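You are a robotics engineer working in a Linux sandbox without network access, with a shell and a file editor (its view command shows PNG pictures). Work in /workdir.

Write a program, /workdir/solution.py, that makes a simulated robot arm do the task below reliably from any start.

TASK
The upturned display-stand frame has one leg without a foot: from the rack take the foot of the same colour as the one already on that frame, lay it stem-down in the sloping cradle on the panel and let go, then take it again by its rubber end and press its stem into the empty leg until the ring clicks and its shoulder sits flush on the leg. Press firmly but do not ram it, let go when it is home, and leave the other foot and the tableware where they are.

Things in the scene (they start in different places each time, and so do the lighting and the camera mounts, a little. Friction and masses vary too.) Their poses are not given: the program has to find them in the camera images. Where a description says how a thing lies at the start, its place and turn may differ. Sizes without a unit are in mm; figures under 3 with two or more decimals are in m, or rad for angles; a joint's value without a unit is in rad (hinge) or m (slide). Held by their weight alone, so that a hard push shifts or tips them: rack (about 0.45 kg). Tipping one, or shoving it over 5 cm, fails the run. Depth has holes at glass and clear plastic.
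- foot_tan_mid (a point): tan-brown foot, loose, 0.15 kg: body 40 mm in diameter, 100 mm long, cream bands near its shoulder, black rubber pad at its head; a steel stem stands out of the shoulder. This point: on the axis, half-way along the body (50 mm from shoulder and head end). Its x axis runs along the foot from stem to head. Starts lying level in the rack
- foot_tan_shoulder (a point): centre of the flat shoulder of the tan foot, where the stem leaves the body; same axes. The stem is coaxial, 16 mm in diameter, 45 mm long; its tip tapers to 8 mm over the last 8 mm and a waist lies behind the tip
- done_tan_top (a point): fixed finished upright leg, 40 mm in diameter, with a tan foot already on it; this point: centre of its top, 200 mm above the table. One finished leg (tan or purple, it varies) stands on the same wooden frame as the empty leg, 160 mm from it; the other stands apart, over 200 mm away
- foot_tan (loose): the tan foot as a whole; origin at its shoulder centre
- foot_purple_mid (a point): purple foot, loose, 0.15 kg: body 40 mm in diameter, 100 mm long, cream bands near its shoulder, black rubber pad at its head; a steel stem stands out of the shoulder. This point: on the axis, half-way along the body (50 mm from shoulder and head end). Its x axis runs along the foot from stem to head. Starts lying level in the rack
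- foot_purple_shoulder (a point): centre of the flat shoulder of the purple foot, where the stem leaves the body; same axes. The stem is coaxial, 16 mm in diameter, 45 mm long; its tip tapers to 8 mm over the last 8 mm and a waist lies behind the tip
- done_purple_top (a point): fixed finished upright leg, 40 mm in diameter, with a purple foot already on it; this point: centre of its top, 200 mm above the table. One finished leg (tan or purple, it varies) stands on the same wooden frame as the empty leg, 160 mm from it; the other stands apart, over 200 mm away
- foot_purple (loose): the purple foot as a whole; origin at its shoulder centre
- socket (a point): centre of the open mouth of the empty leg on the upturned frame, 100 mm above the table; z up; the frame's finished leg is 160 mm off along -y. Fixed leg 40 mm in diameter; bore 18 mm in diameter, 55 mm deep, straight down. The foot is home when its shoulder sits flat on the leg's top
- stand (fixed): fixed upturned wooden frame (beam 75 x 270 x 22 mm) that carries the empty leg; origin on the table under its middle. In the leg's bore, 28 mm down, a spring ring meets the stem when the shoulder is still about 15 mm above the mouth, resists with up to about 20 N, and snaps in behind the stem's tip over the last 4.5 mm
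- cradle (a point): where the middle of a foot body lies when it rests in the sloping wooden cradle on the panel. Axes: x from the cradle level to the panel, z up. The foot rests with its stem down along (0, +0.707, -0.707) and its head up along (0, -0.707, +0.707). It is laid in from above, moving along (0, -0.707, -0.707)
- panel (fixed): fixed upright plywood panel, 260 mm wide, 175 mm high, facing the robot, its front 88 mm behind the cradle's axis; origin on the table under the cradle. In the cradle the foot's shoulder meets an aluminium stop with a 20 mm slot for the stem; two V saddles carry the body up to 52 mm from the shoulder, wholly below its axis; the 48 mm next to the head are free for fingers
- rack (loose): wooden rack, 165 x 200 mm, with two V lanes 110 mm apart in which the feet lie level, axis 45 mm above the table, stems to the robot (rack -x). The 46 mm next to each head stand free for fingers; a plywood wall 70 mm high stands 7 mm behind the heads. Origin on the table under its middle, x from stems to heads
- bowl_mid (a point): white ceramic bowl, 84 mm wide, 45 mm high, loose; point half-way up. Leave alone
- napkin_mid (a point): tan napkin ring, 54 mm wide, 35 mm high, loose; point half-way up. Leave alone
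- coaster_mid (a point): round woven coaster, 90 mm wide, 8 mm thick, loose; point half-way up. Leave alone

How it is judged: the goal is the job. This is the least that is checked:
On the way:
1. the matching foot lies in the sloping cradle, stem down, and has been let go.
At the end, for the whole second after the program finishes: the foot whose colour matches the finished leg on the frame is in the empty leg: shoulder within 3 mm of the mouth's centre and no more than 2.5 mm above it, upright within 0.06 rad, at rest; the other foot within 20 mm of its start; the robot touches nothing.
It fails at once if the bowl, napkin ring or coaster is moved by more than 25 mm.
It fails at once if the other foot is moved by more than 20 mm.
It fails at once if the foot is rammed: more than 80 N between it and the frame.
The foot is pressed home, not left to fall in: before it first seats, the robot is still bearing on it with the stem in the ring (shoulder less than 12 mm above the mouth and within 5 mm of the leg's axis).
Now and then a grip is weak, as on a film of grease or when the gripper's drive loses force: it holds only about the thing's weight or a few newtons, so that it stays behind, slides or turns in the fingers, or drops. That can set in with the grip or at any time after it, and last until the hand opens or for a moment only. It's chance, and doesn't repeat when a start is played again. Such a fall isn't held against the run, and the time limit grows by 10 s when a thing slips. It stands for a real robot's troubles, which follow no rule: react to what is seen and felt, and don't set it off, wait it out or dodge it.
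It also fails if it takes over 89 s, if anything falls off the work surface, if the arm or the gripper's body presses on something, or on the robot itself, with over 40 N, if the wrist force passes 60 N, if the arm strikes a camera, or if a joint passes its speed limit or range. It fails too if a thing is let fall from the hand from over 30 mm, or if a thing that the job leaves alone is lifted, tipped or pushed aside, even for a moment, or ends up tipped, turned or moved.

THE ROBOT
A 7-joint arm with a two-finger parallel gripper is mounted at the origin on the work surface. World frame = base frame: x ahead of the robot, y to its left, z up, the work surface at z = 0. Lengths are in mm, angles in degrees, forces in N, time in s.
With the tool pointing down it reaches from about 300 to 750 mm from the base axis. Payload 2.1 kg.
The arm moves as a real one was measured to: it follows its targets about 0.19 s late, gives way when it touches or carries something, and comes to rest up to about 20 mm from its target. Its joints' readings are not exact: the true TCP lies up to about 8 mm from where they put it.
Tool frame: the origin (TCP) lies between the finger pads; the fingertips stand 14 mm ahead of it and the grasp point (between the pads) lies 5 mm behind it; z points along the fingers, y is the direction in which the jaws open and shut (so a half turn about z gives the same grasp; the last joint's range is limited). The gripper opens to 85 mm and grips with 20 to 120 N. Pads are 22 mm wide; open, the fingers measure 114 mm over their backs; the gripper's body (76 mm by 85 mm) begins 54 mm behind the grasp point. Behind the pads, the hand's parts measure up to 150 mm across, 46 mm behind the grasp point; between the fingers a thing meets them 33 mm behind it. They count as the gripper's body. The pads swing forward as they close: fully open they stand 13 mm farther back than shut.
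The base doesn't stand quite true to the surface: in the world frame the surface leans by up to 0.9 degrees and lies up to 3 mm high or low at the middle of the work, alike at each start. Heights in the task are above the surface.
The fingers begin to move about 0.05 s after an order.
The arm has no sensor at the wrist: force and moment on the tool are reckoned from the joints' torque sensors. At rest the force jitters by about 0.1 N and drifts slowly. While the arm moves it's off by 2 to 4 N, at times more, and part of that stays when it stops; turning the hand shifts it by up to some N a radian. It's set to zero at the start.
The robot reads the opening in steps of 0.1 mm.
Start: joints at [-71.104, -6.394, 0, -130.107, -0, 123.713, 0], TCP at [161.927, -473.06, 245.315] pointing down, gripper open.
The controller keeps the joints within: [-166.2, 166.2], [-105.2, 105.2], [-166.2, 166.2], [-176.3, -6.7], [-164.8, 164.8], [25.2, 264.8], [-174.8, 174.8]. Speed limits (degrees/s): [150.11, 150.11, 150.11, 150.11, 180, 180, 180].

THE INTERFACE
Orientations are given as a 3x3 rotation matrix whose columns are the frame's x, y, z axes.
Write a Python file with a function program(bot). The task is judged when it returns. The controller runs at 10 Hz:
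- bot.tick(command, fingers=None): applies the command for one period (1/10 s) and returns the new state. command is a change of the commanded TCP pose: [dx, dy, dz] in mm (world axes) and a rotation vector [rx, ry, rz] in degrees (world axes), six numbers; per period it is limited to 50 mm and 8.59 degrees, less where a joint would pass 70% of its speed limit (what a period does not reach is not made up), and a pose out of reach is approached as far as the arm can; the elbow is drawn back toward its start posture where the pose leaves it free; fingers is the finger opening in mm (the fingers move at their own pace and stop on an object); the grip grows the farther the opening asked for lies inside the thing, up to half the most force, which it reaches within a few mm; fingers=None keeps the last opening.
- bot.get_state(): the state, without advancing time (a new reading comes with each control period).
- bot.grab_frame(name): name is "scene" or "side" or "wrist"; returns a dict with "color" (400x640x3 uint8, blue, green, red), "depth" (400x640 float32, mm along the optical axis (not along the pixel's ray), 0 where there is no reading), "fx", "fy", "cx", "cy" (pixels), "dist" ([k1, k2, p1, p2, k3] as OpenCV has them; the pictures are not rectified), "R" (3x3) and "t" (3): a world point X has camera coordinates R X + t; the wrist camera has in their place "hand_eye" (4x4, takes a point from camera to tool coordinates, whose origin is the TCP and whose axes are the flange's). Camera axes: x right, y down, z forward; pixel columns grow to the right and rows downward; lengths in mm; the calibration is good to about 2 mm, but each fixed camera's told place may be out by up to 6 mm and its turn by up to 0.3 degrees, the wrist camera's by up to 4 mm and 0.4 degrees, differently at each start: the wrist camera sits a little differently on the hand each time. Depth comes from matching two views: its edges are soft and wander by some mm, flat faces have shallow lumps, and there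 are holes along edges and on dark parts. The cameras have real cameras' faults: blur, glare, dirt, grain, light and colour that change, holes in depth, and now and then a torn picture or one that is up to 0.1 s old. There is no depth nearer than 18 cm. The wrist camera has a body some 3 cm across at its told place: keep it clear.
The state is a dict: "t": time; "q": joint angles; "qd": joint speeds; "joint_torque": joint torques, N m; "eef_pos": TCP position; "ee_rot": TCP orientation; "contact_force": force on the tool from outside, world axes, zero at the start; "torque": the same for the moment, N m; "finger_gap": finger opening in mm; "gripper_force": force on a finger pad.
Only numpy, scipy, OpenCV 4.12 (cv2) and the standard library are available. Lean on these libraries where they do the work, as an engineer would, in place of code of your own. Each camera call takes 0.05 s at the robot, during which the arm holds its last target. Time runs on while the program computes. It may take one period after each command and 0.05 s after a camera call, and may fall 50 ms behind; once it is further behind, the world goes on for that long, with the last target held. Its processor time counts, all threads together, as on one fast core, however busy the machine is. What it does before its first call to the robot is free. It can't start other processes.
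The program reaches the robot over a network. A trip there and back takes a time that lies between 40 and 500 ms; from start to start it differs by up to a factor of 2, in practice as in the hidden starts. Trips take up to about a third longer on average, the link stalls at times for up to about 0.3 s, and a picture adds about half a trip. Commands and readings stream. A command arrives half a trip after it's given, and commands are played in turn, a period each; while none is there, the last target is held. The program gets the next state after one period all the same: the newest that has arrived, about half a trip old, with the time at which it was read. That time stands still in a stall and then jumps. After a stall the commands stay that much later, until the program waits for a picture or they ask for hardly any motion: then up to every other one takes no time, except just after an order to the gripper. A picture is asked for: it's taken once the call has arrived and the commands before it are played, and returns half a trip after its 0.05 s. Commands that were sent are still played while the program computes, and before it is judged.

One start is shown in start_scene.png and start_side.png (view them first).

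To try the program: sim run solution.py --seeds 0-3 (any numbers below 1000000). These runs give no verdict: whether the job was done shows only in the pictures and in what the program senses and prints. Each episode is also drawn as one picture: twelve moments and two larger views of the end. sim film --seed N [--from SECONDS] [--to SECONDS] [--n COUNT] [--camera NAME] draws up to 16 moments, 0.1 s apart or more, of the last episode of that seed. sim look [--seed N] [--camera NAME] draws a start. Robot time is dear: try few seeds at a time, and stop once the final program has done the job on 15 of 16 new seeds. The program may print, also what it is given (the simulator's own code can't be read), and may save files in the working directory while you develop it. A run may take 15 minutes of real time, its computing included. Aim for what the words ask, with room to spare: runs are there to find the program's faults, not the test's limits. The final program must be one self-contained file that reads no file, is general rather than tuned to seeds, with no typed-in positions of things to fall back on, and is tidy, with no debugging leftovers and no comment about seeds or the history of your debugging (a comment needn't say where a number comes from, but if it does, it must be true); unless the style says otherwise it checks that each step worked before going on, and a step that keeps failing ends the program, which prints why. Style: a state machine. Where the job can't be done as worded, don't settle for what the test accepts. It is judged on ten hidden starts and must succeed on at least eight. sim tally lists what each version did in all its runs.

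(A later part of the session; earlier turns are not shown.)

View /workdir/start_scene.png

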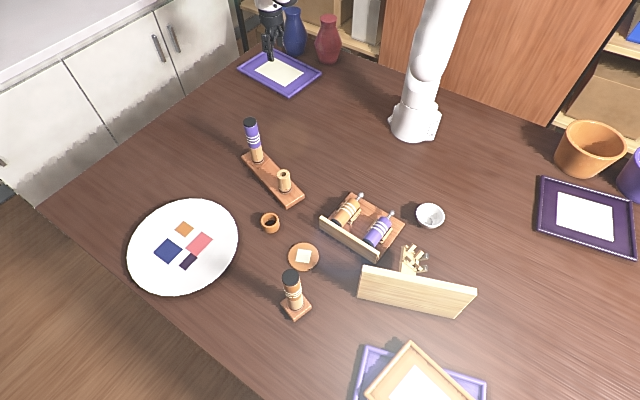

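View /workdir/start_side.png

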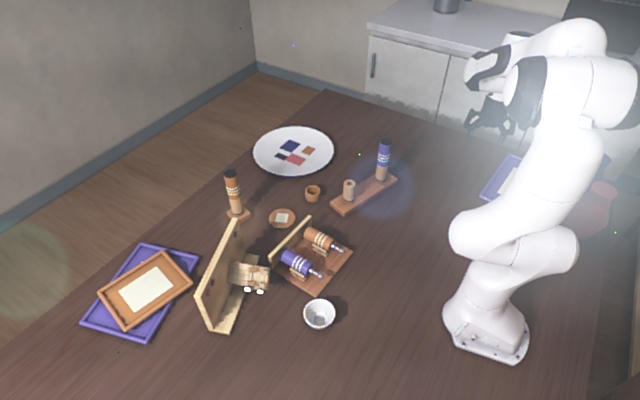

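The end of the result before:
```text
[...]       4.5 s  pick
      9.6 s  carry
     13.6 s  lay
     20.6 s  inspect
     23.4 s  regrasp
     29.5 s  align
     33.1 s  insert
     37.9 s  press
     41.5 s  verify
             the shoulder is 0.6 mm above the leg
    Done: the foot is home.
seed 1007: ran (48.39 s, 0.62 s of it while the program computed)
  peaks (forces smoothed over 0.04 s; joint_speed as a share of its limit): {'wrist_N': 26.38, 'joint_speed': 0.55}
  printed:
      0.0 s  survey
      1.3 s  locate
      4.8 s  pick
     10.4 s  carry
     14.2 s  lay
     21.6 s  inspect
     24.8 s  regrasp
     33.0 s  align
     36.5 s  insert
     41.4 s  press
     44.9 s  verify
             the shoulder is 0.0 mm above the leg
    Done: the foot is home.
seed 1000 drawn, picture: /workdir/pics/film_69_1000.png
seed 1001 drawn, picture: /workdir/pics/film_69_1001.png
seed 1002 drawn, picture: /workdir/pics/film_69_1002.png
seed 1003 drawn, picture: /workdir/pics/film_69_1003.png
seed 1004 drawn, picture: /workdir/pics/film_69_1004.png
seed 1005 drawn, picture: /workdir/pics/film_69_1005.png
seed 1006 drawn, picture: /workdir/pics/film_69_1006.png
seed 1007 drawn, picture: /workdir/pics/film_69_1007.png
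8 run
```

```bash
cd /workdir && sim run solution.py --seeds 1008-1015 2>&1 | tail -120
```

```bash
cd /workdir && wc solution.py && cat solution.py
```

```text
      0.0 s  survey
      1.3 s  locate
      4.7 s  pick
     10.4 s  carry
     14.5 s  lay
     21.9 s  inspect
     24.5 s  regrasp
     29.8 s  align
     33.6 s  insert
     38.4 s  press
     42.1 s  verify
             the shoulder is 0.1 mm above the leg
    Done: the foot is home.
seed 1010: ran (43.93 s, 0.94 s of it while the program computed)
  peaks (forces smoothed over 0.04 s; joint_speed as a share of its limit): {'wrist_N': 26.64, 'joint_speed': 0.51}
  printed:
      0.0 s  survey
      1.0 s  locate
      4.4 s  pick
      9.6 s  carry
     14.3 s  lay
     20.1 s  inspect
     22.7 s  regrasp
     28.6 s  align
     32.4 s  insert
     37.4 s  press
     40.5 s  verify
             the shoulder is -0.5 mm above the leg
    Done: the foot is home.
seed 1011: ran (50.33 s, 1.27 s of it while the program computed)
  peaks (forces smoothed over 0.04 s; joint_speed as a share of its limit): {'wrist_N': 27.63, 'joint_speed': 0.52}
  printed:
      0.0 s  survey
      1.4 s  locate
      5.6 s  pick
     11.8 s  carry
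     15.8 s  lay
     23.3 s  inspect
     26.1 s  regrasp
             the grip did not hold
             the grip did not hold
     34.6 s  align
     38.2 s  insert
     43.3 s  press
     46.8 s  verify
             the shoulder is 0.8 mm above the leg
    Done: the foot is home.
seed 1012: ran (44.87 s, 2.3 s of it while the program computed)
  peaks (forces smoothed over 0.04 s; joint_speed as a share of its limit): {'wrist_N': 16.0, 'joint_speed': 0.51}
  printed:
      0.0 s  survey
      1.7 s  locate
      5.2 s  pick
     10.3 s  carry
     14.7 s  lay
     22.3 s  inspect
     25.0 s  regrasp
     31.0 s  align
     34.3 s  insert
     39.0 s  press
     41.4 s  verify
             the shoulder is -0.4 mm above the leg
    Done: the foot is home.
seed 1013: ran (43.43 s, 1.35 s of it while the program computed)
  peaks (forces smoothed over 0.04 s; joint_speed as a share of its limit): {'wrist_N': 23.49, 'joint_speed': 0.53}
  printed:
      0.0 s  survey
      1.2 s  locate
      4.8 s  pick
      9.9 s  carry
     14.1 s  lay
     19.5 s  inspect
     22.4 s  regrasp
     27.9 s  align
     31.8 s  insert
     36.6 s  press
     40.1 s  verify
             the shoulder is 0.2 mm above the leg
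    Done: the foot is home.
seed 1014: ran (46.69 s, 2.1 s of it while the program computed)
  peaks (forces smoothed over 0.04 s; joint_speed as a share of its limit): {'wrist_N': 29.62, 'joint_speed': 0.54}
  printed:
      0.0 s  survey
      2.2 s  locate
      5.8 s  pick
     11.9 s  carry
     15.7 s  lay
     21.7 s  inspect
     24.4 s  regrasp
     30.6 s  align
     34.2 s  insert
     39.3 s  press
     43.1 s  verify
             the shoulder is 0.4 mm above the leg
    Done: the foot is home.
seed 1015: ran (45.0 s, 1.72 s of it while the program computed)
  peaks (forces smoothed over 0.04 s; joint_speed as a share of its limit): {'wrist_N': 28.0, 'joint_speed': 0.51}
  printed:
      0.0 s  survey
      1.5 s  locate
      5.0 s  pick
     10.6 s  carry
     15.0 s  lay
     21.1 s  inspect
     24.2 s  regrasp
     29.8 s  align
     33.4 s  insert
     37.9 s  press
     41.5 s  verify
             the shoulder is -0.3 mm above the leg
    Done: the foot is home.
seed 1008 drawn, picture: /workdir/pics/film_77_1008.png
seed 1009 drawn, picture: /workdir/pics/film_77_1009.png
seed 1010 drawn, picture: /workdir/pics/film_77_1010.png
seed 1011 drawn, picture: /workdir/pics/film_77_1011.png
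seed 1012 drawn, picture: /workdir/pics/film_77_1012.png
seed 1013 drawn, picture: /workdir/pics/film_77_1013.png
seed 1014 drawn, picture: /workdir/pics/film_77_1014.png
seed 1015 drawn, picture: /workdir/pics/film_77_1015.png
8 run
```

```text
 1127  6508 52085 solution.py
"""Fit the matching foot to the display stand: rack -> sloping cradle -> empty leg.

The fixed cameras tell roughly where things are. Each thing is then measured with the
wrist camera from close by, with the hand already turned as it will be for the action,
so that the errors of the arm's joints largely cancel. `Job` is the state machine.

Lengths are in mm, angles in degrees, forces in N.
"""
from collections import Counter, deque, namedtuple
from itertools import product

import cv2
import numpy as np
from scipy.ndimage import gaussian_filter1d, uniform_filter1d
from scipy.optimize import least_squares
from scipy.spatial.transform import Rotation

# ------------------------------------------------------------------------------ geometry

X, Y, Z = np.eye(3)
RADIUS, HALF = 20.0, 50.0               # the foot's body: radius and half length
STEM, STEM_RADIUS = 45.0, 8.0
STEM_OUTLINE = ([12, 12.5, 27, 33, 37, 45], [8, 5, 5, 8, 8, 4])   # from the shoulder; radius
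LEG_HEIGHT, LEG_PITCH = 100.0, 160.0
LANE_HEIGHT, LANE_PITCH = 45.0, 110.0
PANEL_OFFSET = 88.0                     # from the cradle's axis to the panel's front
CRADLE_HEIGHT = 120.0                   # middle of a resting foot, above the table
PLATE_DEPTH = 29.5                      # from a resting foot's axis to the cradle's sloping plate
GRASP_POINT = -5.0 * Z                  # in the tool frame
FINGERTIP = 14.0
RING_DEPTH = 28.0
REACH = 785.0                           # of the TCP from the base's axis, pointing down near the table

Foot = namedtuple("Foot", "mid axis")   # middle of the body; unit vector from stem to head
Place = namedtuple("Place", "origin axes")


class StepFailed(Exception):
    """A step's check did not pass."""


class Dropped(StepFailed):
    """The foot has left the fingers."""


def norm(v):
    return np.linalg.norm(v, axis=-1)


def unit(v):
    return v / norm(v)[..., None]


def turn(axis, degrees=1.0):
    return Rotation.from_rotvec(axis * degrees, degrees=True).as_matrix()


def turn_between(to, start):
    return Rotation.from_matrix(to @ start.T).as_rotvec(degrees=True)


def angle_between(a, b):
    return np.degrees(np.arccos(np.clip(a @ b, -1, 1)))


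def heading(v):
    return np.degrees(np.arctan2(v[1], v[0]))


def twist_at(pos, direction):
    """Heading of a direction relative to the line from the base, which the last joint supplies."""
    return (heading(direction) - heading(pos) + 180) % 360 - 180


def reachable_yaw(foot):
    """The hand's yaw for a grasp across the foot, kept inside the last joint's range."""
    return heading(foot.mid) + np.clip(twist_at(foot.mid, foot.axis), -168, 168)


def at_height(pos, z):
    return np.append(pos[:2], z)


def drawn_in(pos):
    """The place itself, or one nearer the base if it is too far out to look from."""
    return np.append(pos[:2] * min(1, (REACH - 45) / norm(pos[:2])), pos[2])


def axes_from(x, y):
    y = unit(y - (y @ x) * x)
    return np.column_stack([x, y, np.cross(x, y)])


def hand_down(yaw):
    return turn(Z, yaw) @ np.diag([1.0, -1.0, -1.0])


def hold(point, from_head, pitch):
    """A foot between the pads (tool frame) whose axis passes `point`, `from_head` below its head.

    At pitch 0 it lies across the fingers, stem toward the camera; at 90 it continues them.
    """
    axis = turn(Y, pitch)[:, 0]
    return Foot(point + (from_head - HALF) * axis, axis)


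def pitch_of(held):
    return np.degrees(np.arctan2(-held.axis[2], held.axis[0]))


def tip_of(foot):
    return foot.mid - (HALF + STEM) * foot.axis


def tool_pose(foot, jaws, held):
    """The TCP pose that puts a foot, held as `held`, at `foot`, with the jaws along `jaws`."""
    rot = axes_from(foot.axis, jaws) @ turn(Y, -pitch_of(held))
    return foot.mid - rot @ held.mid, rot


def along_and_off(points, foot):
    d = points - foot.mid
    s = d @ foot.axis
    return s, np.sqrt(np.maximum(np.einsum("...i,...i", d, d) - s * s, 0))


def foot_distance(points, foot):
    """Signed distance from the foot's surface."""
    def capped(a, b):
        return np.hypot(np.maximum(a, 0), np.maximum(b, 0)) + np.minimum(np.maximum(a, b), 0)

    s, r = along_and_off(points, foot)
    return np.minimum(capped(np.abs(s) - HALF, r - RADIUS),
                      capped(np.abs(s + HALF) - STEM, r - np.interp(-s - HALF, *STEM_OUTLINE)))


END_HOLD = hold(GRASP_POINT, 25.0, 90.0)

# -------------------------------------------------------------------------------- vision


def fit_plane(points, normal, tolerances, name):
    """Point on, and normal of, the main plane in `points`, refitted on ever closer inliers."""
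    if len(points) < 100:
        raise StepFailed(f"the {name} is not in view")
    origin = np.median(points, axis=0)
    for tolerance in tolerances:
        near = points[np.abs((points - origin) @ normal) < tolerance]
        if len(near) < 50:
            raise StepFailed(f"the {name} does not look flat")
        origin = near.mean(0)
        least = np.linalg.eigh(np.cov(near.T))[1][:, 0]
        normal = least * np.sign(least @ normal)
    return origin, normal


def optics_of(frame):
    """The camera matrix, and each pixel's ray at unit depth."""
    lens = np.array([[frame["fx"], 0, frame["cx"]], [0, frame["fy"], frame["cy"]], [0, 0, 1]])
    rows, cols = frame["depth"].shape
    pixels = np.mgrid[:cols, :rows].T.astype(np.float32).reshape(-1, 1, 2)
    flat = cv2.undistortPoints(pixels, lens, np.asarray(frame["dist"])).reshape(rows, cols, 2)
    return lens, np.dstack([flat, np.ones((rows, cols), np.float32)])


class View:
    """A picture from a camera at `eye` with axes `rot`, and its depth as world points."""

    def __init__(self, frame, lens, rays, rot, eye):
        self.colour, self.depth = frame["color"], frame["depth"]
        self.lens, self.distortion, self.rays = lens, np.asarray(frame["dist"]), rays
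        self.rot, self.eye = rot, eye
        self.valid = self.depth > 0
        self.points = (rays * self.depth[..., None]) @ rot.T + eye

    def table(self, around, radius):
        p = self.points[::4, ::4][self.valid[::4, ::4]]
        p = p[(np.abs(p[:, 2]) < 25) & (norm(p[:, :2] - around[:2]) < radius)]
        return fit_plane(p, Z, (10, 5, 3, 2.5), "table")

    def depth_behind(self, points):
        """How far behind each world point the seen surface lies; NaN where there is no reading."""
        local = (points - self.eye) @ self.rot
        pixels = cv2.projectPoints(local, np.zeros(3), np.zeros(3), self.lens, self.distortion)[0]
        u, v = np.rint(pixels[:, 0].T.clip(-1, 9999)).astype(int)
        rows, cols = self.depth.shape
        seen = self.depth[v.clip(0, rows - 1), u.clip(0, cols - 1)]
        known = (seen > 0) & (u >= 0) & (u < cols) & (v >= 0) & (v < rows)
        return np.where(known, seen - local[:, 2], np.nan)


def purpleness(colours):
    """Positive for purple, negative for tan."""
    if len(colours) < 10:
        return 0.0
    blue, green = colours[:, 0].astype(float), colours[:, 1].astype(float)
    return float(np.mean((blue - green) / (blue + green + 20)))


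def hand_outline(mask):
    """The part of a wrist-picture mask that hangs together with the hand at the picture's bottom."""
    solid = cv2.morphologyEx(mask.astype(np.uint8), cv2.MORPH_OPEN, np.ones((3, 3), np.uint8))
    labels = cv2.connectedComponents(solid)[1]
    return (labels == np.bincount(labels[-1], solid[-1]).argmax()) & (solid > 0)


def camera_shift(frame):
    """How far the wrist camera sits from its told place (camera axes), from the open fingers.

    The fingers are too near for depth, so they show as a sharp hole in it. Their top edge and
    their right-hand edges (the left-hand ones carry a stereo shadow) are compared with the
    pixels at which they lie on average.
    """
    top, left, right, distance = 254.2, 259.9, 440.0, 140.0
    mask = hand_outline(frame["depth"] == 0)
    v = np.median(mask[:, np.r_[215:245, 375:405]].argmax(0))
    row = int(min(v, 360))
    u0 = np.median([230 + mask[row + k, 230:].argmin() for k in range(12, 32)])
    u1 = np.median([390 + mask[row + k, 390:].argmin() - 0.9 * (k - 15) for k in range(2, 30)])

    def point(u, v, z):
        return z * np.array([(u - frame["cx"]) / frame["fx"], (v - frame["cy"]) / frame["fy"], 1])

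    shift = point(left, top, distance) - point(u0, v, distance * (right - left) / max(u1 - u0, 1))
    if norm(shift) > 6:
        raise StepFailed("the fingers are not seen where they should be")
    return shift


def patch(x0, x1, y0, y1, step=10):
    return np.mgrid[x0:x1 + 1:step, y0:y1 + 1:step].reshape(2, -1).T


# Each fixture from above, in its own frame: patches, and the heights between which each lies.
PANEL_PLAN = [(patch(0, 0, -10, 10), 70, 135),                  # cradle
              (patch(20, 60, -10, 20), 60, 135),                # its bracket
              (patch(93, 93, -125, 125), 150, 195),             # panel
              (np.vstack([patch(93, 93, -150, -140, 5), patch(93, 93, 140, 150, 5)]), -1, 150)]
FRAME_PLAN = [(patch(-12, 12, -12, 12, 6), 75, 115),            # empty leg
              (patch(-12, 12, -172, -148, 6), 160, 220),        # finished leg
              (patch(-20, 20, -120, -40, 20), 10, 40)]          # beam
RACK_PLAN = [(patch(-45, 45, -10, 10), 50, 80),                 # right-hand foot
             (patch(-45, 45, 100, 120), 50, 80),                # left-hand foot
             (patch(62, 62, -35, 145), 55, 85),                 # wall
             (patch(-45, 35, 45, 65), -1, 35)]                  # gap between the feet


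class HeightMap:
    """Height above the table of all that stands around the robot, from several views."""

    CELL, EXTENT, CEILING = 5.0, 900.0, 230.0

    def __init__(self, views):
        clouds, colours = [], []
        for view in views:
            floor, up = view.table(np.zeros(3), self.EXTENT)
            height = (view.points - floor) @ up
            keep = view.valid & (height > 8) & (height < self.CEILING)
            p = np.column_stack([view.points[keep][:, :2], height[keep]])
            inside = (norm(p[:, :2]) > 200) & (norm(p[:, :2]) < self.EXTENT)
            clouds.append(p[inside])
            colours.append(view.colour[keep][inside])
        self.points, self.colours = np.vstack(clouds), np.vstack(colours)
        grid = np.zeros([int(2 * self.EXTENT / self.CELL)] * 2, np.float32)
        np.maximum.at(grid, self.cells(self.points), self.points[:, 2].astype(np.float32))
        self.height = cv2.medianBlur(grid, 3)

    def cells(self, points):
        index = ((points[..., :2].clip(-self.EXTENT, self.EXTENT - 1) + self.EXTENT) / self.CELL).astype(int)
        return index[..., 0], index[..., 1]

    def spots(self, mask):
        return (np.argwhere(mask) + 0.5) * self.CELL - self.EXTENT

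    def strip(self, start, end, radius):
        mask = np.zeros(self.height.shape, np.uint8)
        ends = [tuple(int(i) for i in self.cells(p)[::-1]) for p in (start, end)]
        return cv2.line(mask, *ends, 1, int(2 * radius / self.CELL)) > 0

    def highest(self, start, end, radius):
        return float(self.height[self.strip(start, end, radius)].max())

    def purpleness(self, centre, radius, low, high):
        p = self.points
        near = norm(p[:, :2] - centre[:2]) < radius
        return purpleness(self.colours[near & (p[:, 2] > low) & (p[:, 2] < high)])

    def find(self, name, plan):
        """Where, within the arm's reach and facing it, the plan matches best."""
        _, low, high = plan[0]
        spots = self.spots((self.height > low) & (self.height < high))
        spots = spots[(spots[:, 0] > 200) & (norm(spots) < REACH)]
        yaws = np.arange(-60, 61, 3.0)
        score = np.zeros((len(yaws), len(spots)))
        for row, yaw in zip(score, yaws):
            for samples, low, high in plan:
                h = self.height[self.cells(spots[:, None] + samples @ turn(Z, yaw)[:2, :2].T)]
                row += ((h > low) & (h < high)).mean(1) / len(plan)
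        if score.max(initial=0) < 0.8:
            raise StepFailed(f"the {name} is not recognised")
        best = spots[score.max(0).argmax()]
        i, j = np.nonzero((score > score.max() - 0.03) & (norm(spots - best) < 20))
        return Place(np.append(spots[j].mean(0), 0.0), turn(Z, yaws[i].mean()))

    def open_spot(self, near):
        """The nearest place within easy reach that has room all round for a foot and the hand."""
        room = cv2.distanceTransform((self.height == 0).astype(np.uint8), cv2.DIST_L2, 3) * self.CELL
        spots = self.spots(room > 110)
        spots = spots[(spots[:, 0] > 200) & (np.abs(norm(spots) - 480) < 120)]
        if not len(spots):
            raise StepFailed("there is no open place on the table")
        return spots[norm(spots - near[:2]).argmin()]

    def new_things(self, before):
        """Where a foot's middle would be in each lump that the earlier map lacks, largest first."""
        grown = self.height - cv2.dilate(before.height, np.ones((3, 3))) > 12
        grown = cv2.morphologyEx(grown.astype(np.uint8), cv2.MORPH_OPEN, np.ones((4, 4), np.uint8))
        count, labels = cv2.connectedComponents(grown)
        lumps = sorted((labels == i for i in range(1, count)), key=lambda lump: -lump.sum())
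        return [np.append(self.spots(lump).mean(0), max(np.median(self.height[lump]) - RADIUS, RADIUS))
                for lump in lumps]


def fit_cylinder(points, foot):
    across = np.linalg.svd(foot.axis[None])[2][1:]

    def moved(v):
        return Foot(foot.mid + v[:2] @ across, unit(foot.axis + v[2:] @ across / HALF))

    return moved(least_squares(lambda v: along_and_off(points, moved(v))[1] - RADIUS, np.zeros(4),
                               loss="cauchy", ftol=1e-4).x)


def place_along_axis(view, foot):
    """Slide and flip a foot along its axis to suit the depth picture; also the share that agrees."""
    line = foot.mid + np.arange(-170.0, 171.0)[:, None] * foot.axis
    _, facing, side = axes_from(foot.axis, view.eye - foot.mid).T

    def votes(radius, angles, tolerance):
        gap = np.array([view.depth_behind(line + radius * (np.cos(a) * facing + np.sin(a) * side))
                        for a in np.radians(angles)])
        return ((np.abs(gap) < tolerance) * 1.0 - (gap > tolerance)).mean(0)

    body = uniform_filter1d(votes(RADIUS, (-30, -15, 0, 15, 30), 4.0), int(2 * HALF) + 1, mode="constant")
    i = int(np.flatnonzero(body > body.max() - 0.005).mean().clip(95, len(line) - 96))
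    stem = votes(STEM_RADIUS - 1, (-20, 0, 20), 7.0)
    behind, ahead = stem[i - 90:i - 55].mean(), stem[i + 56:i + 91].mean()
    return Foot(line[i], foot.axis * (1 if behind >= ahead else -1)), body[i]


def find_foot(view, near, purple):
    """The foot of the wanted colour near a point, however it lies, or None.

    Surface points moved inward by the radius gather on the foot's axis, which RANSAC finds.
    """
    region = view.valid & (norm(view.points - near) < 80) & (view.points[..., 2] > 15)
< truncated lines 358-818 >
...re(self, foot, lift, bands):
        """Grip and lift a little. If the grip gives or the foot moves in it, set it back and grip anew.

        `bands` is where the wrist camera can watch the foot; with None only the pad force tells.
        """
        arm = self.arm
        pos, rot = arm.goal
        for _ in range(3):
            self.grip(foot)
            before = arm.snap() if bands else None
            if arm.firm:
                arm.move((pos + lift, rot), speed=80.0, blend=2)
                arm.wait(2)
                # It counts as moved if two pictures say so, as one may be torn.
                if not (arm.faltered or bands and all(bands_moved(before, arm.snap(), bands) for _ in range(2))):
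                    return
                arm.move((pos, rot), speed=80.0, blend=2, dither=1.0)
                arm.wait(5, dither=1.0)
            print("         the grip did not hold")
            arm.open(54.0)
        raise StepFailed("the grip does not hold")

    def slip(self, view):
        """The foot as seen in the hand, and how far its tip has swung aside and slid lengthwise."""
        seen = find_held(view, self.arm.pose, self.held)
        shift = tip_of(seen) - tip_of(self.held)
        return seen, norm(np.cross(shift, self.held.axis)), abs(shift @ self.held.axis)

    # -- states

    def survey(self):
        """Calibrate the wrist camera, find the fixtures roughly, and choose the foot by its colour."""
        arm = self.arm
        arm.calibrate()
        self.map = HeightMap([arm.snap("scene"), arm.snap("side")])
        self.cradle = self.map.find("panel", PANEL_PLAN)
        frame = self.map.find("frame", FRAME_PLAN)
        rack = self.map.find("rack", RACK_PLAN)
        self.socket = frame.origin + LEG_HEIGHT * Z
        wanted = self.map.purpleness(frame.origin - LEG_PITCH * frame.axes[:, 1], 32, 110, 190)
        lanes = [rack.origin + LANE_HEIGHT * Z + y * rack.axes[:, 1] for y in (0, LANE_PITCH)]
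        shades = [self.map.purpleness(lane, 30, 50, 75) for lane in lanes]
        if abs(wanted) < 0.02 or np.ptp(shades) < 0.04:
            raise StepFailed("the colours cannot be told apart")
        self.purple = wanted > 0
        self.foot = Foot(lanes[np.argmax(shades) if self.purple else np.argmin(shades)], rack.axes[:, 0])
        # Take the foot off the map, so that it shows as new should it fall back into its lane.
        lane = self.map.strip(tip_of(self.foot), self.foot.mid + 20 * self.foot.axis, 30)
        self.map.height[lane] = LANE_HEIGHT - 3
        return self.locate

    def locate(self):
        """Measure the loose foot from above."""
        self.fallback = self.search
        mid, axis = self.foot
        over = drawn_in(mid + 40 * unit(at_height(axis, 0)))
        level = max(mid[2] + 130, self.map.highest(over, over, 75) + 30)
        self.travel(at_height(over, level), hand_down(reachable_yaw(self.foot)))
        view = self.arm.look()
        foot = find_foot(view, mid, self.purple) or find_foot(self.arm.snap(), mid, self.purple)
        if foot is None:
            raise StepFailed("the foot is not where it was expected")
        self.foot = foot
        if norm(foot.mid - mid) > 25 or angle_between(foot.axis, axis) > 20:
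            self.fallback = self.locate
            raise StepFailed("the foot has moved")
        self.table = view.table(mid, 300)
        points = view.points[view.valid]
        points = np.vstack([points, self.map.points[self.map.points[:, 2] > 110]])
        points = points[norm(points[:, :2] - mid[:2]) < 120]
        self.obstacles = points[foot_distance(points, foot) > 6]
        return self.pick

    def pick(self):
        """Take the foot across its free end, in the roomiest way, and test the grip with a short lift."""
        self.fallback = self.locate
        foot = self.foot
        if foot.axis[2] < -0.6:
            raise StepFailed("the foot stands on its head")
        jaws = hand_down(reachable_yaw(foot))[:, 1]
        foot = Foot(foot.mid, axes_from(jaws, foot.axis)[:, 1])
        grasp = choose_grasp(foot, jaws, (30, 20, 12), self.obstacles, self.table)
        if grasp:
            self.approach(*grasp)
            self.secure(foot, 24 * Z, BANDS_ACROSS if foot.axis[2] < 0.15 else None)
            return self.carry
        grasp = choose_grasp(foot, jaws, (55, 72, 88), self.obstacles, self.table)
        if grasp:
            self.approach(*grasp)
            self.secure(foot, 24 * Z, None)
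            return self.set_down
        raise StepFailed("there is no room for the fingers beside the foot")

    def set_down(self):
        """Move a fallen foot whose head end was hemmed in to open table, to pick it up from there."""
        arm, (floor, up) = self.arm, self.table
        spot = np.append(self.map.open_spot(arm.goal[0]), 0.0)
        spot = spot + ((floor - spot) @ up + RADIUS) * up
        axis, jaws, _ = hand_down(heading(spot)).T
        self.foot = Foot(spot, axis)
        pos, rot = tool_pose(self.foot, jaws, self.held)
        pos = at_height(pos, max(pos[2], spot[2] - RADIUS + FINGERTIP + 2))
        self.travel(pos + 50 * Z, rot)
        arm.settle((6.0, 6.0, 6.0))
        free = arm.force
        arm.slide(pos, 70.0)
        arm.touch(free)
        arm.open(66.0)
        self.fallback = self.search
        arm.move((pos + 50 * Z, rot), speed=150.0, blend=2)
        return self.locate

    def carry(self):
        """Bring the foot to where the camera sees the cradle beside it, and measure both."""
        arm = self.arm
        rest, jaws, out = self.rest()
        first_look = not self.cradle_measured
        _, rot = tool_pose(rest, jaws, hold(GRASP_POINT, HALF, 0.0) if first_look else self.held)
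        self.travel(rest.mid + 20 * rest.axis + 50 * out + 60 * Z + (115 + 12 * self.retries) * jaws, rot)
        view = arm.look()
        if first_look:
            self.cradle, self.cradle_measured = find_cradle(view, self.cradle), True
        seen, swung, slid = self.slip(view)
        if swung > 7 or slid > 4:
            print("         the foot has shifted in the fingers")
            self.held = seen
        askew = angle_between(arm.goal[1] @ self.held.axis, rest.axis)
        if askew > (8 if first_look and arm.firm else 52):
            raise StepFailed("the foot does not lie at the cradle's slope")
        return self.lay

    def lay(self):
        """Set the shoulder down just above the stop, lay the body on the saddles, and let go.

        A foot that has swung in the fingers comes in at its present slope and is then tipped about
        its shoulder, which works whether the grip has recovered or still lets it swing.
        """
        self.fallback = self.carry
        arm = self.arm
        rest, jaws, out = self.rest()
        shoulder = rest.mid - HALF * rest.axis
        arrival = unit(axes_from(jaws, arm.goal[1] @ self.held.axis)[:, 1])

        def pose(above_stop, above_saddles, swing=1.0):
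            axis = unit(rest.axis + swing * (arrival - rest.axis))
            mid = shoulder + above_stop * rest.axis + above_saddles * out + HALF * axis
            return tool_pose(Foot(mid, axis), jaws, self.held)

        hover, rot = pose(5, 28)
        self.way_out = [(hover + 35 * Z, rot)]
        arm.move((hover + 45 * Z, rot), (hover, rot), speed=180.0, dither=1.0)
        arm.settle((2.5, 1.4, 3.0))
        free = arm.force
        arm.slide(pose(5, 3)[0], 50.0, force_limit=15.0)
        arm.move(*[pose(4, -2, swing) for swing in (1, 0.67, 0.33, 0)], pose(0, -2, 0),
                 speed=50.0, blend=2, dither=1.0)
        arm.touch(free)
        if norm(arm.error) > 11:
            raise StepFailed("the foot does not go into the cradle")
        arm.open(64.0)
        self.fallback, self.way_out = self.inspect, None
        pos, rot = arm.goal
        arm.move((pos + 25 * out + 50 * Z, rot), speed=150.0, blend=2)
        return self.inspect

    def inspect(self):
        """Check that the foot rests in the cradle, and measure it from the side it is taken from."""
        self.fallback = self.search
        rest, jaws, out = self.rest()
        pos, rot = tool_pose(rest, jaws, END_HOLD)
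        spot = pos + 55 * rest.axis + 55 * out
        if norm(self.arm.goal[0] - spot) < 120:
            self.arm.move((spot, rot))
        else:
            self.travel(spot, rot)
        self.arm.fingers = 85.0
        for picture in (self.arm.look, self.arm.snap):
            foot = find_foot(picture(), rest.mid, self.purple)
            if foot is not None and self.in_cradle(foot):
                self.foot = Foot(foot.mid, rest.axis)
                return self.regrasp
        raise StepFailed("the foot is not seen resting in the cradle")

    def regrasp(self):
        """Take the foot by its rubber end, and test the grip with a short lift."""
        self.fallback = self.inspect
        rest, jaws, out = self.rest()
        self.approach(tool_pose(self.foot, jaws, END_HOLD), 66.0)
        self.secure(self.foot, 28 * out + 5 * rest.axis, BANDS_END_ON)
        return self.align

    def align(self):
        """Bring the foot upright to where the camera sees the empty leg beside it, and measure both."""
        _, jaws, _ = self.rest()
        pos, rot = tool_pose(Foot(self.socket + (HALF + STEM + 35) * Z, Z), jaws, self.held)
        self.travel(pos + (60 + 10 * self.retries) * np.cross(jaws, -Z), rot)
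        view = self.arm.look()
        seen, swung, slid = self.slip(view)
        turned = angle_between(seen.axis, self.held.axis)
        if max(swung, slid) > (3 if self.arm.faltered else 6):
            print("         the foot has shifted in the fingers")
            self.held = seen
        else:
            self.held = Foot((seen.mid + self.held.mid) / 2, unit(seen.axis + self.held.axis))
        if turned > 5:
            raise StepFailed("the foot does not hang upright")
        self.socket, self.up, self.leg_height = find_top(view, self.socket, LEG_HEIGHT)
        return self.insert

    def insert(self):
        """Lower the stem into the bore, down to the ring."""
        self.fallback = self.align
        arm, up = self.arm, self.up
        home, rot = self.home()
        home = home + (0, 3, -3)[self.retries % 3] * rot[:, 0]      # the aim is least sure along the pads
        self.way_out = [(home + (STEM + 20) * up, rot)]
        arm.move(*self.way_out, (home + (STEM + 10) * up, rot), speed=150.0, blend=3, dither=1.0)
        arm.settle((0.8, 0.8, 3.0))
        free = arm.force @ up
        for _ in range(40):
            height = (arm.pose[0] - home) @ up
            if height < 27:
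                return self.press
            if arm.force @ up - free > 9:
                break
            arm.step(arm.goal[0] - 2.5 * up, rot, dither=1.0)
        raise StepFailed("the stem does not enter the bore")

    def press(self):
        """Build up the force, more gently as it grows, until the shoulder is down; then let go."""
        self.fallback = self.verify
        arm, up = self.arm, self.up
        home, rot = self.home()
        free = np.clip(arm.force @ up, -5, 0)
        for _ in range(70):
            height, force = (arm.pose[0] - home) @ up, arm.force @ up - free
            if force > (self.press_force if height < 5 else 30):
                break
            feed = np.clip(0.13 * (28 - force), 0.7, 2.5)
            arm.step(arm.goal[0] - feed * up, rot, dither=0.6, force_limit=40.0)
        eased = arm.goal[0] + ((arm.pose[0] - arm.goal[0]) @ up - 3) * up
        arm.move((eased, rot), speed=150.0, blend=2, force_limit=np.inf)
        arm.wait(2, force_limit=np.inf)
        arm.open(85.0)
        return self.verify

    def verify(self):
        """Draw back, and check by the height of the foot's top that its shoulder sits on the leg."""
        pos, rot = self.arm.goal
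        jaws = self.rest()[1]
        spot = self.socket + 205 * self.up + (45 - 15 * self.retries) * np.cross(jaws, -Z)
        self.way_out = [(at_height(pos, spot[2] - 40), rot)]
        self.arm.move(*self.way_out, (spot, axes_from(np.cross(jaws, -Z), jaws)), speed=250.0, force_limit=40.0)
        top, _, height = find_top(self.arm.look(), self.socket, 2 * LEG_HEIGHT)
        gap = height - self.leg_height - 2 * HALF
        print(f"         the shoulder is {gap:.1f} mm above the leg")
        if gap < 1.8 and norm(top[:2] - self.socket[:2]) < 8:
            return None
        axis = unit(top - self.socket + RING_DEPTH * self.up)      # on the ring it can lean by its waist
        self.foot = Foot(top - HALF * axis, axis)
        self.fallback, self.way_out = self.regrip, None
        raise StepFailed("the foot is not home")

    def regrip(self):
        """Take a foot that stands in the leg afresh, set it upright, and press it harder."""
        self.fallback = self.verify
        self.approach(tool_pose(self.foot, self.rest()[1], END_HOLD), 70.0)
        self.grip(self.foot)
        home, rot = self.home()
        self.arm.move((home + 20 * self.up, rot), speed=30.0, dither=1.0)
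        self.arm.settle((1.5, 1.5, 4.0))
        self.press_force = 29.0
        return self.press

    def search(self):
        """Find a lost foot among the things that were not there at the start."""
        arm = self.arm
        here, facing = arm.goal
        arm.move((at_height(here, max(here[2], 280)), hand_down(heading(np.cross(facing[:, 1], -Z)))))
        view = arm.look()
        lumps = HeightMap([view, arm.snap("scene"), arm.snap("side")]).new_things(self.map)
        lumps = [lump for lump in lumps if lump[0] > 0 and 270 < norm(lump[:2]) < REACH + 70][:3]
        if any(norm(lump[:2] - self.socket[:2]) < 35 and lump[2] > LEG_HEIGHT + HALF for lump in lumps):
            return self.verify
        for go_closer, lump in product((False, True), lumps):
            if go_closer:
                rot = hand_down(heading(lump))
                self.travel(at_height(drawn_in(lump + 30 * rot[:, 0]), 235), rot)
                view = arm.look()
            foot = find_foot(view, lump, self.purple)
            if foot is not None and norm(foot.mid[:2] - lump[:2]) < 60:
                self.foot = foot
                return self.inspect if self.in_cradle(foot) else self.locate
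        raise StepFailed("the foot is not found within reach")

    def back_out(self):
        """Take the load off, let go unless the foot is to be carried on, and leave by the way in."""
        arm = self.arm
        if arm.forces and norm(arm.force) > 12:
            arm.move(arm.pose, speed=150.0, blend=2, force_limit=np.inf)
            arm.wait(4, force_limit=np.inf)
        carrying = self.fallback in (self.carry, self.align, self.set_down)
        if not carrying and arm.state["finger_gap"] < 2 * RADIUS + 8:
            arm.open(56.0)
        if self.way_out:
            arm.move(*self.way_out, speed=150.0, blend=2)
        return self.fallback


def program(bot):
    Job(bot).run()
```

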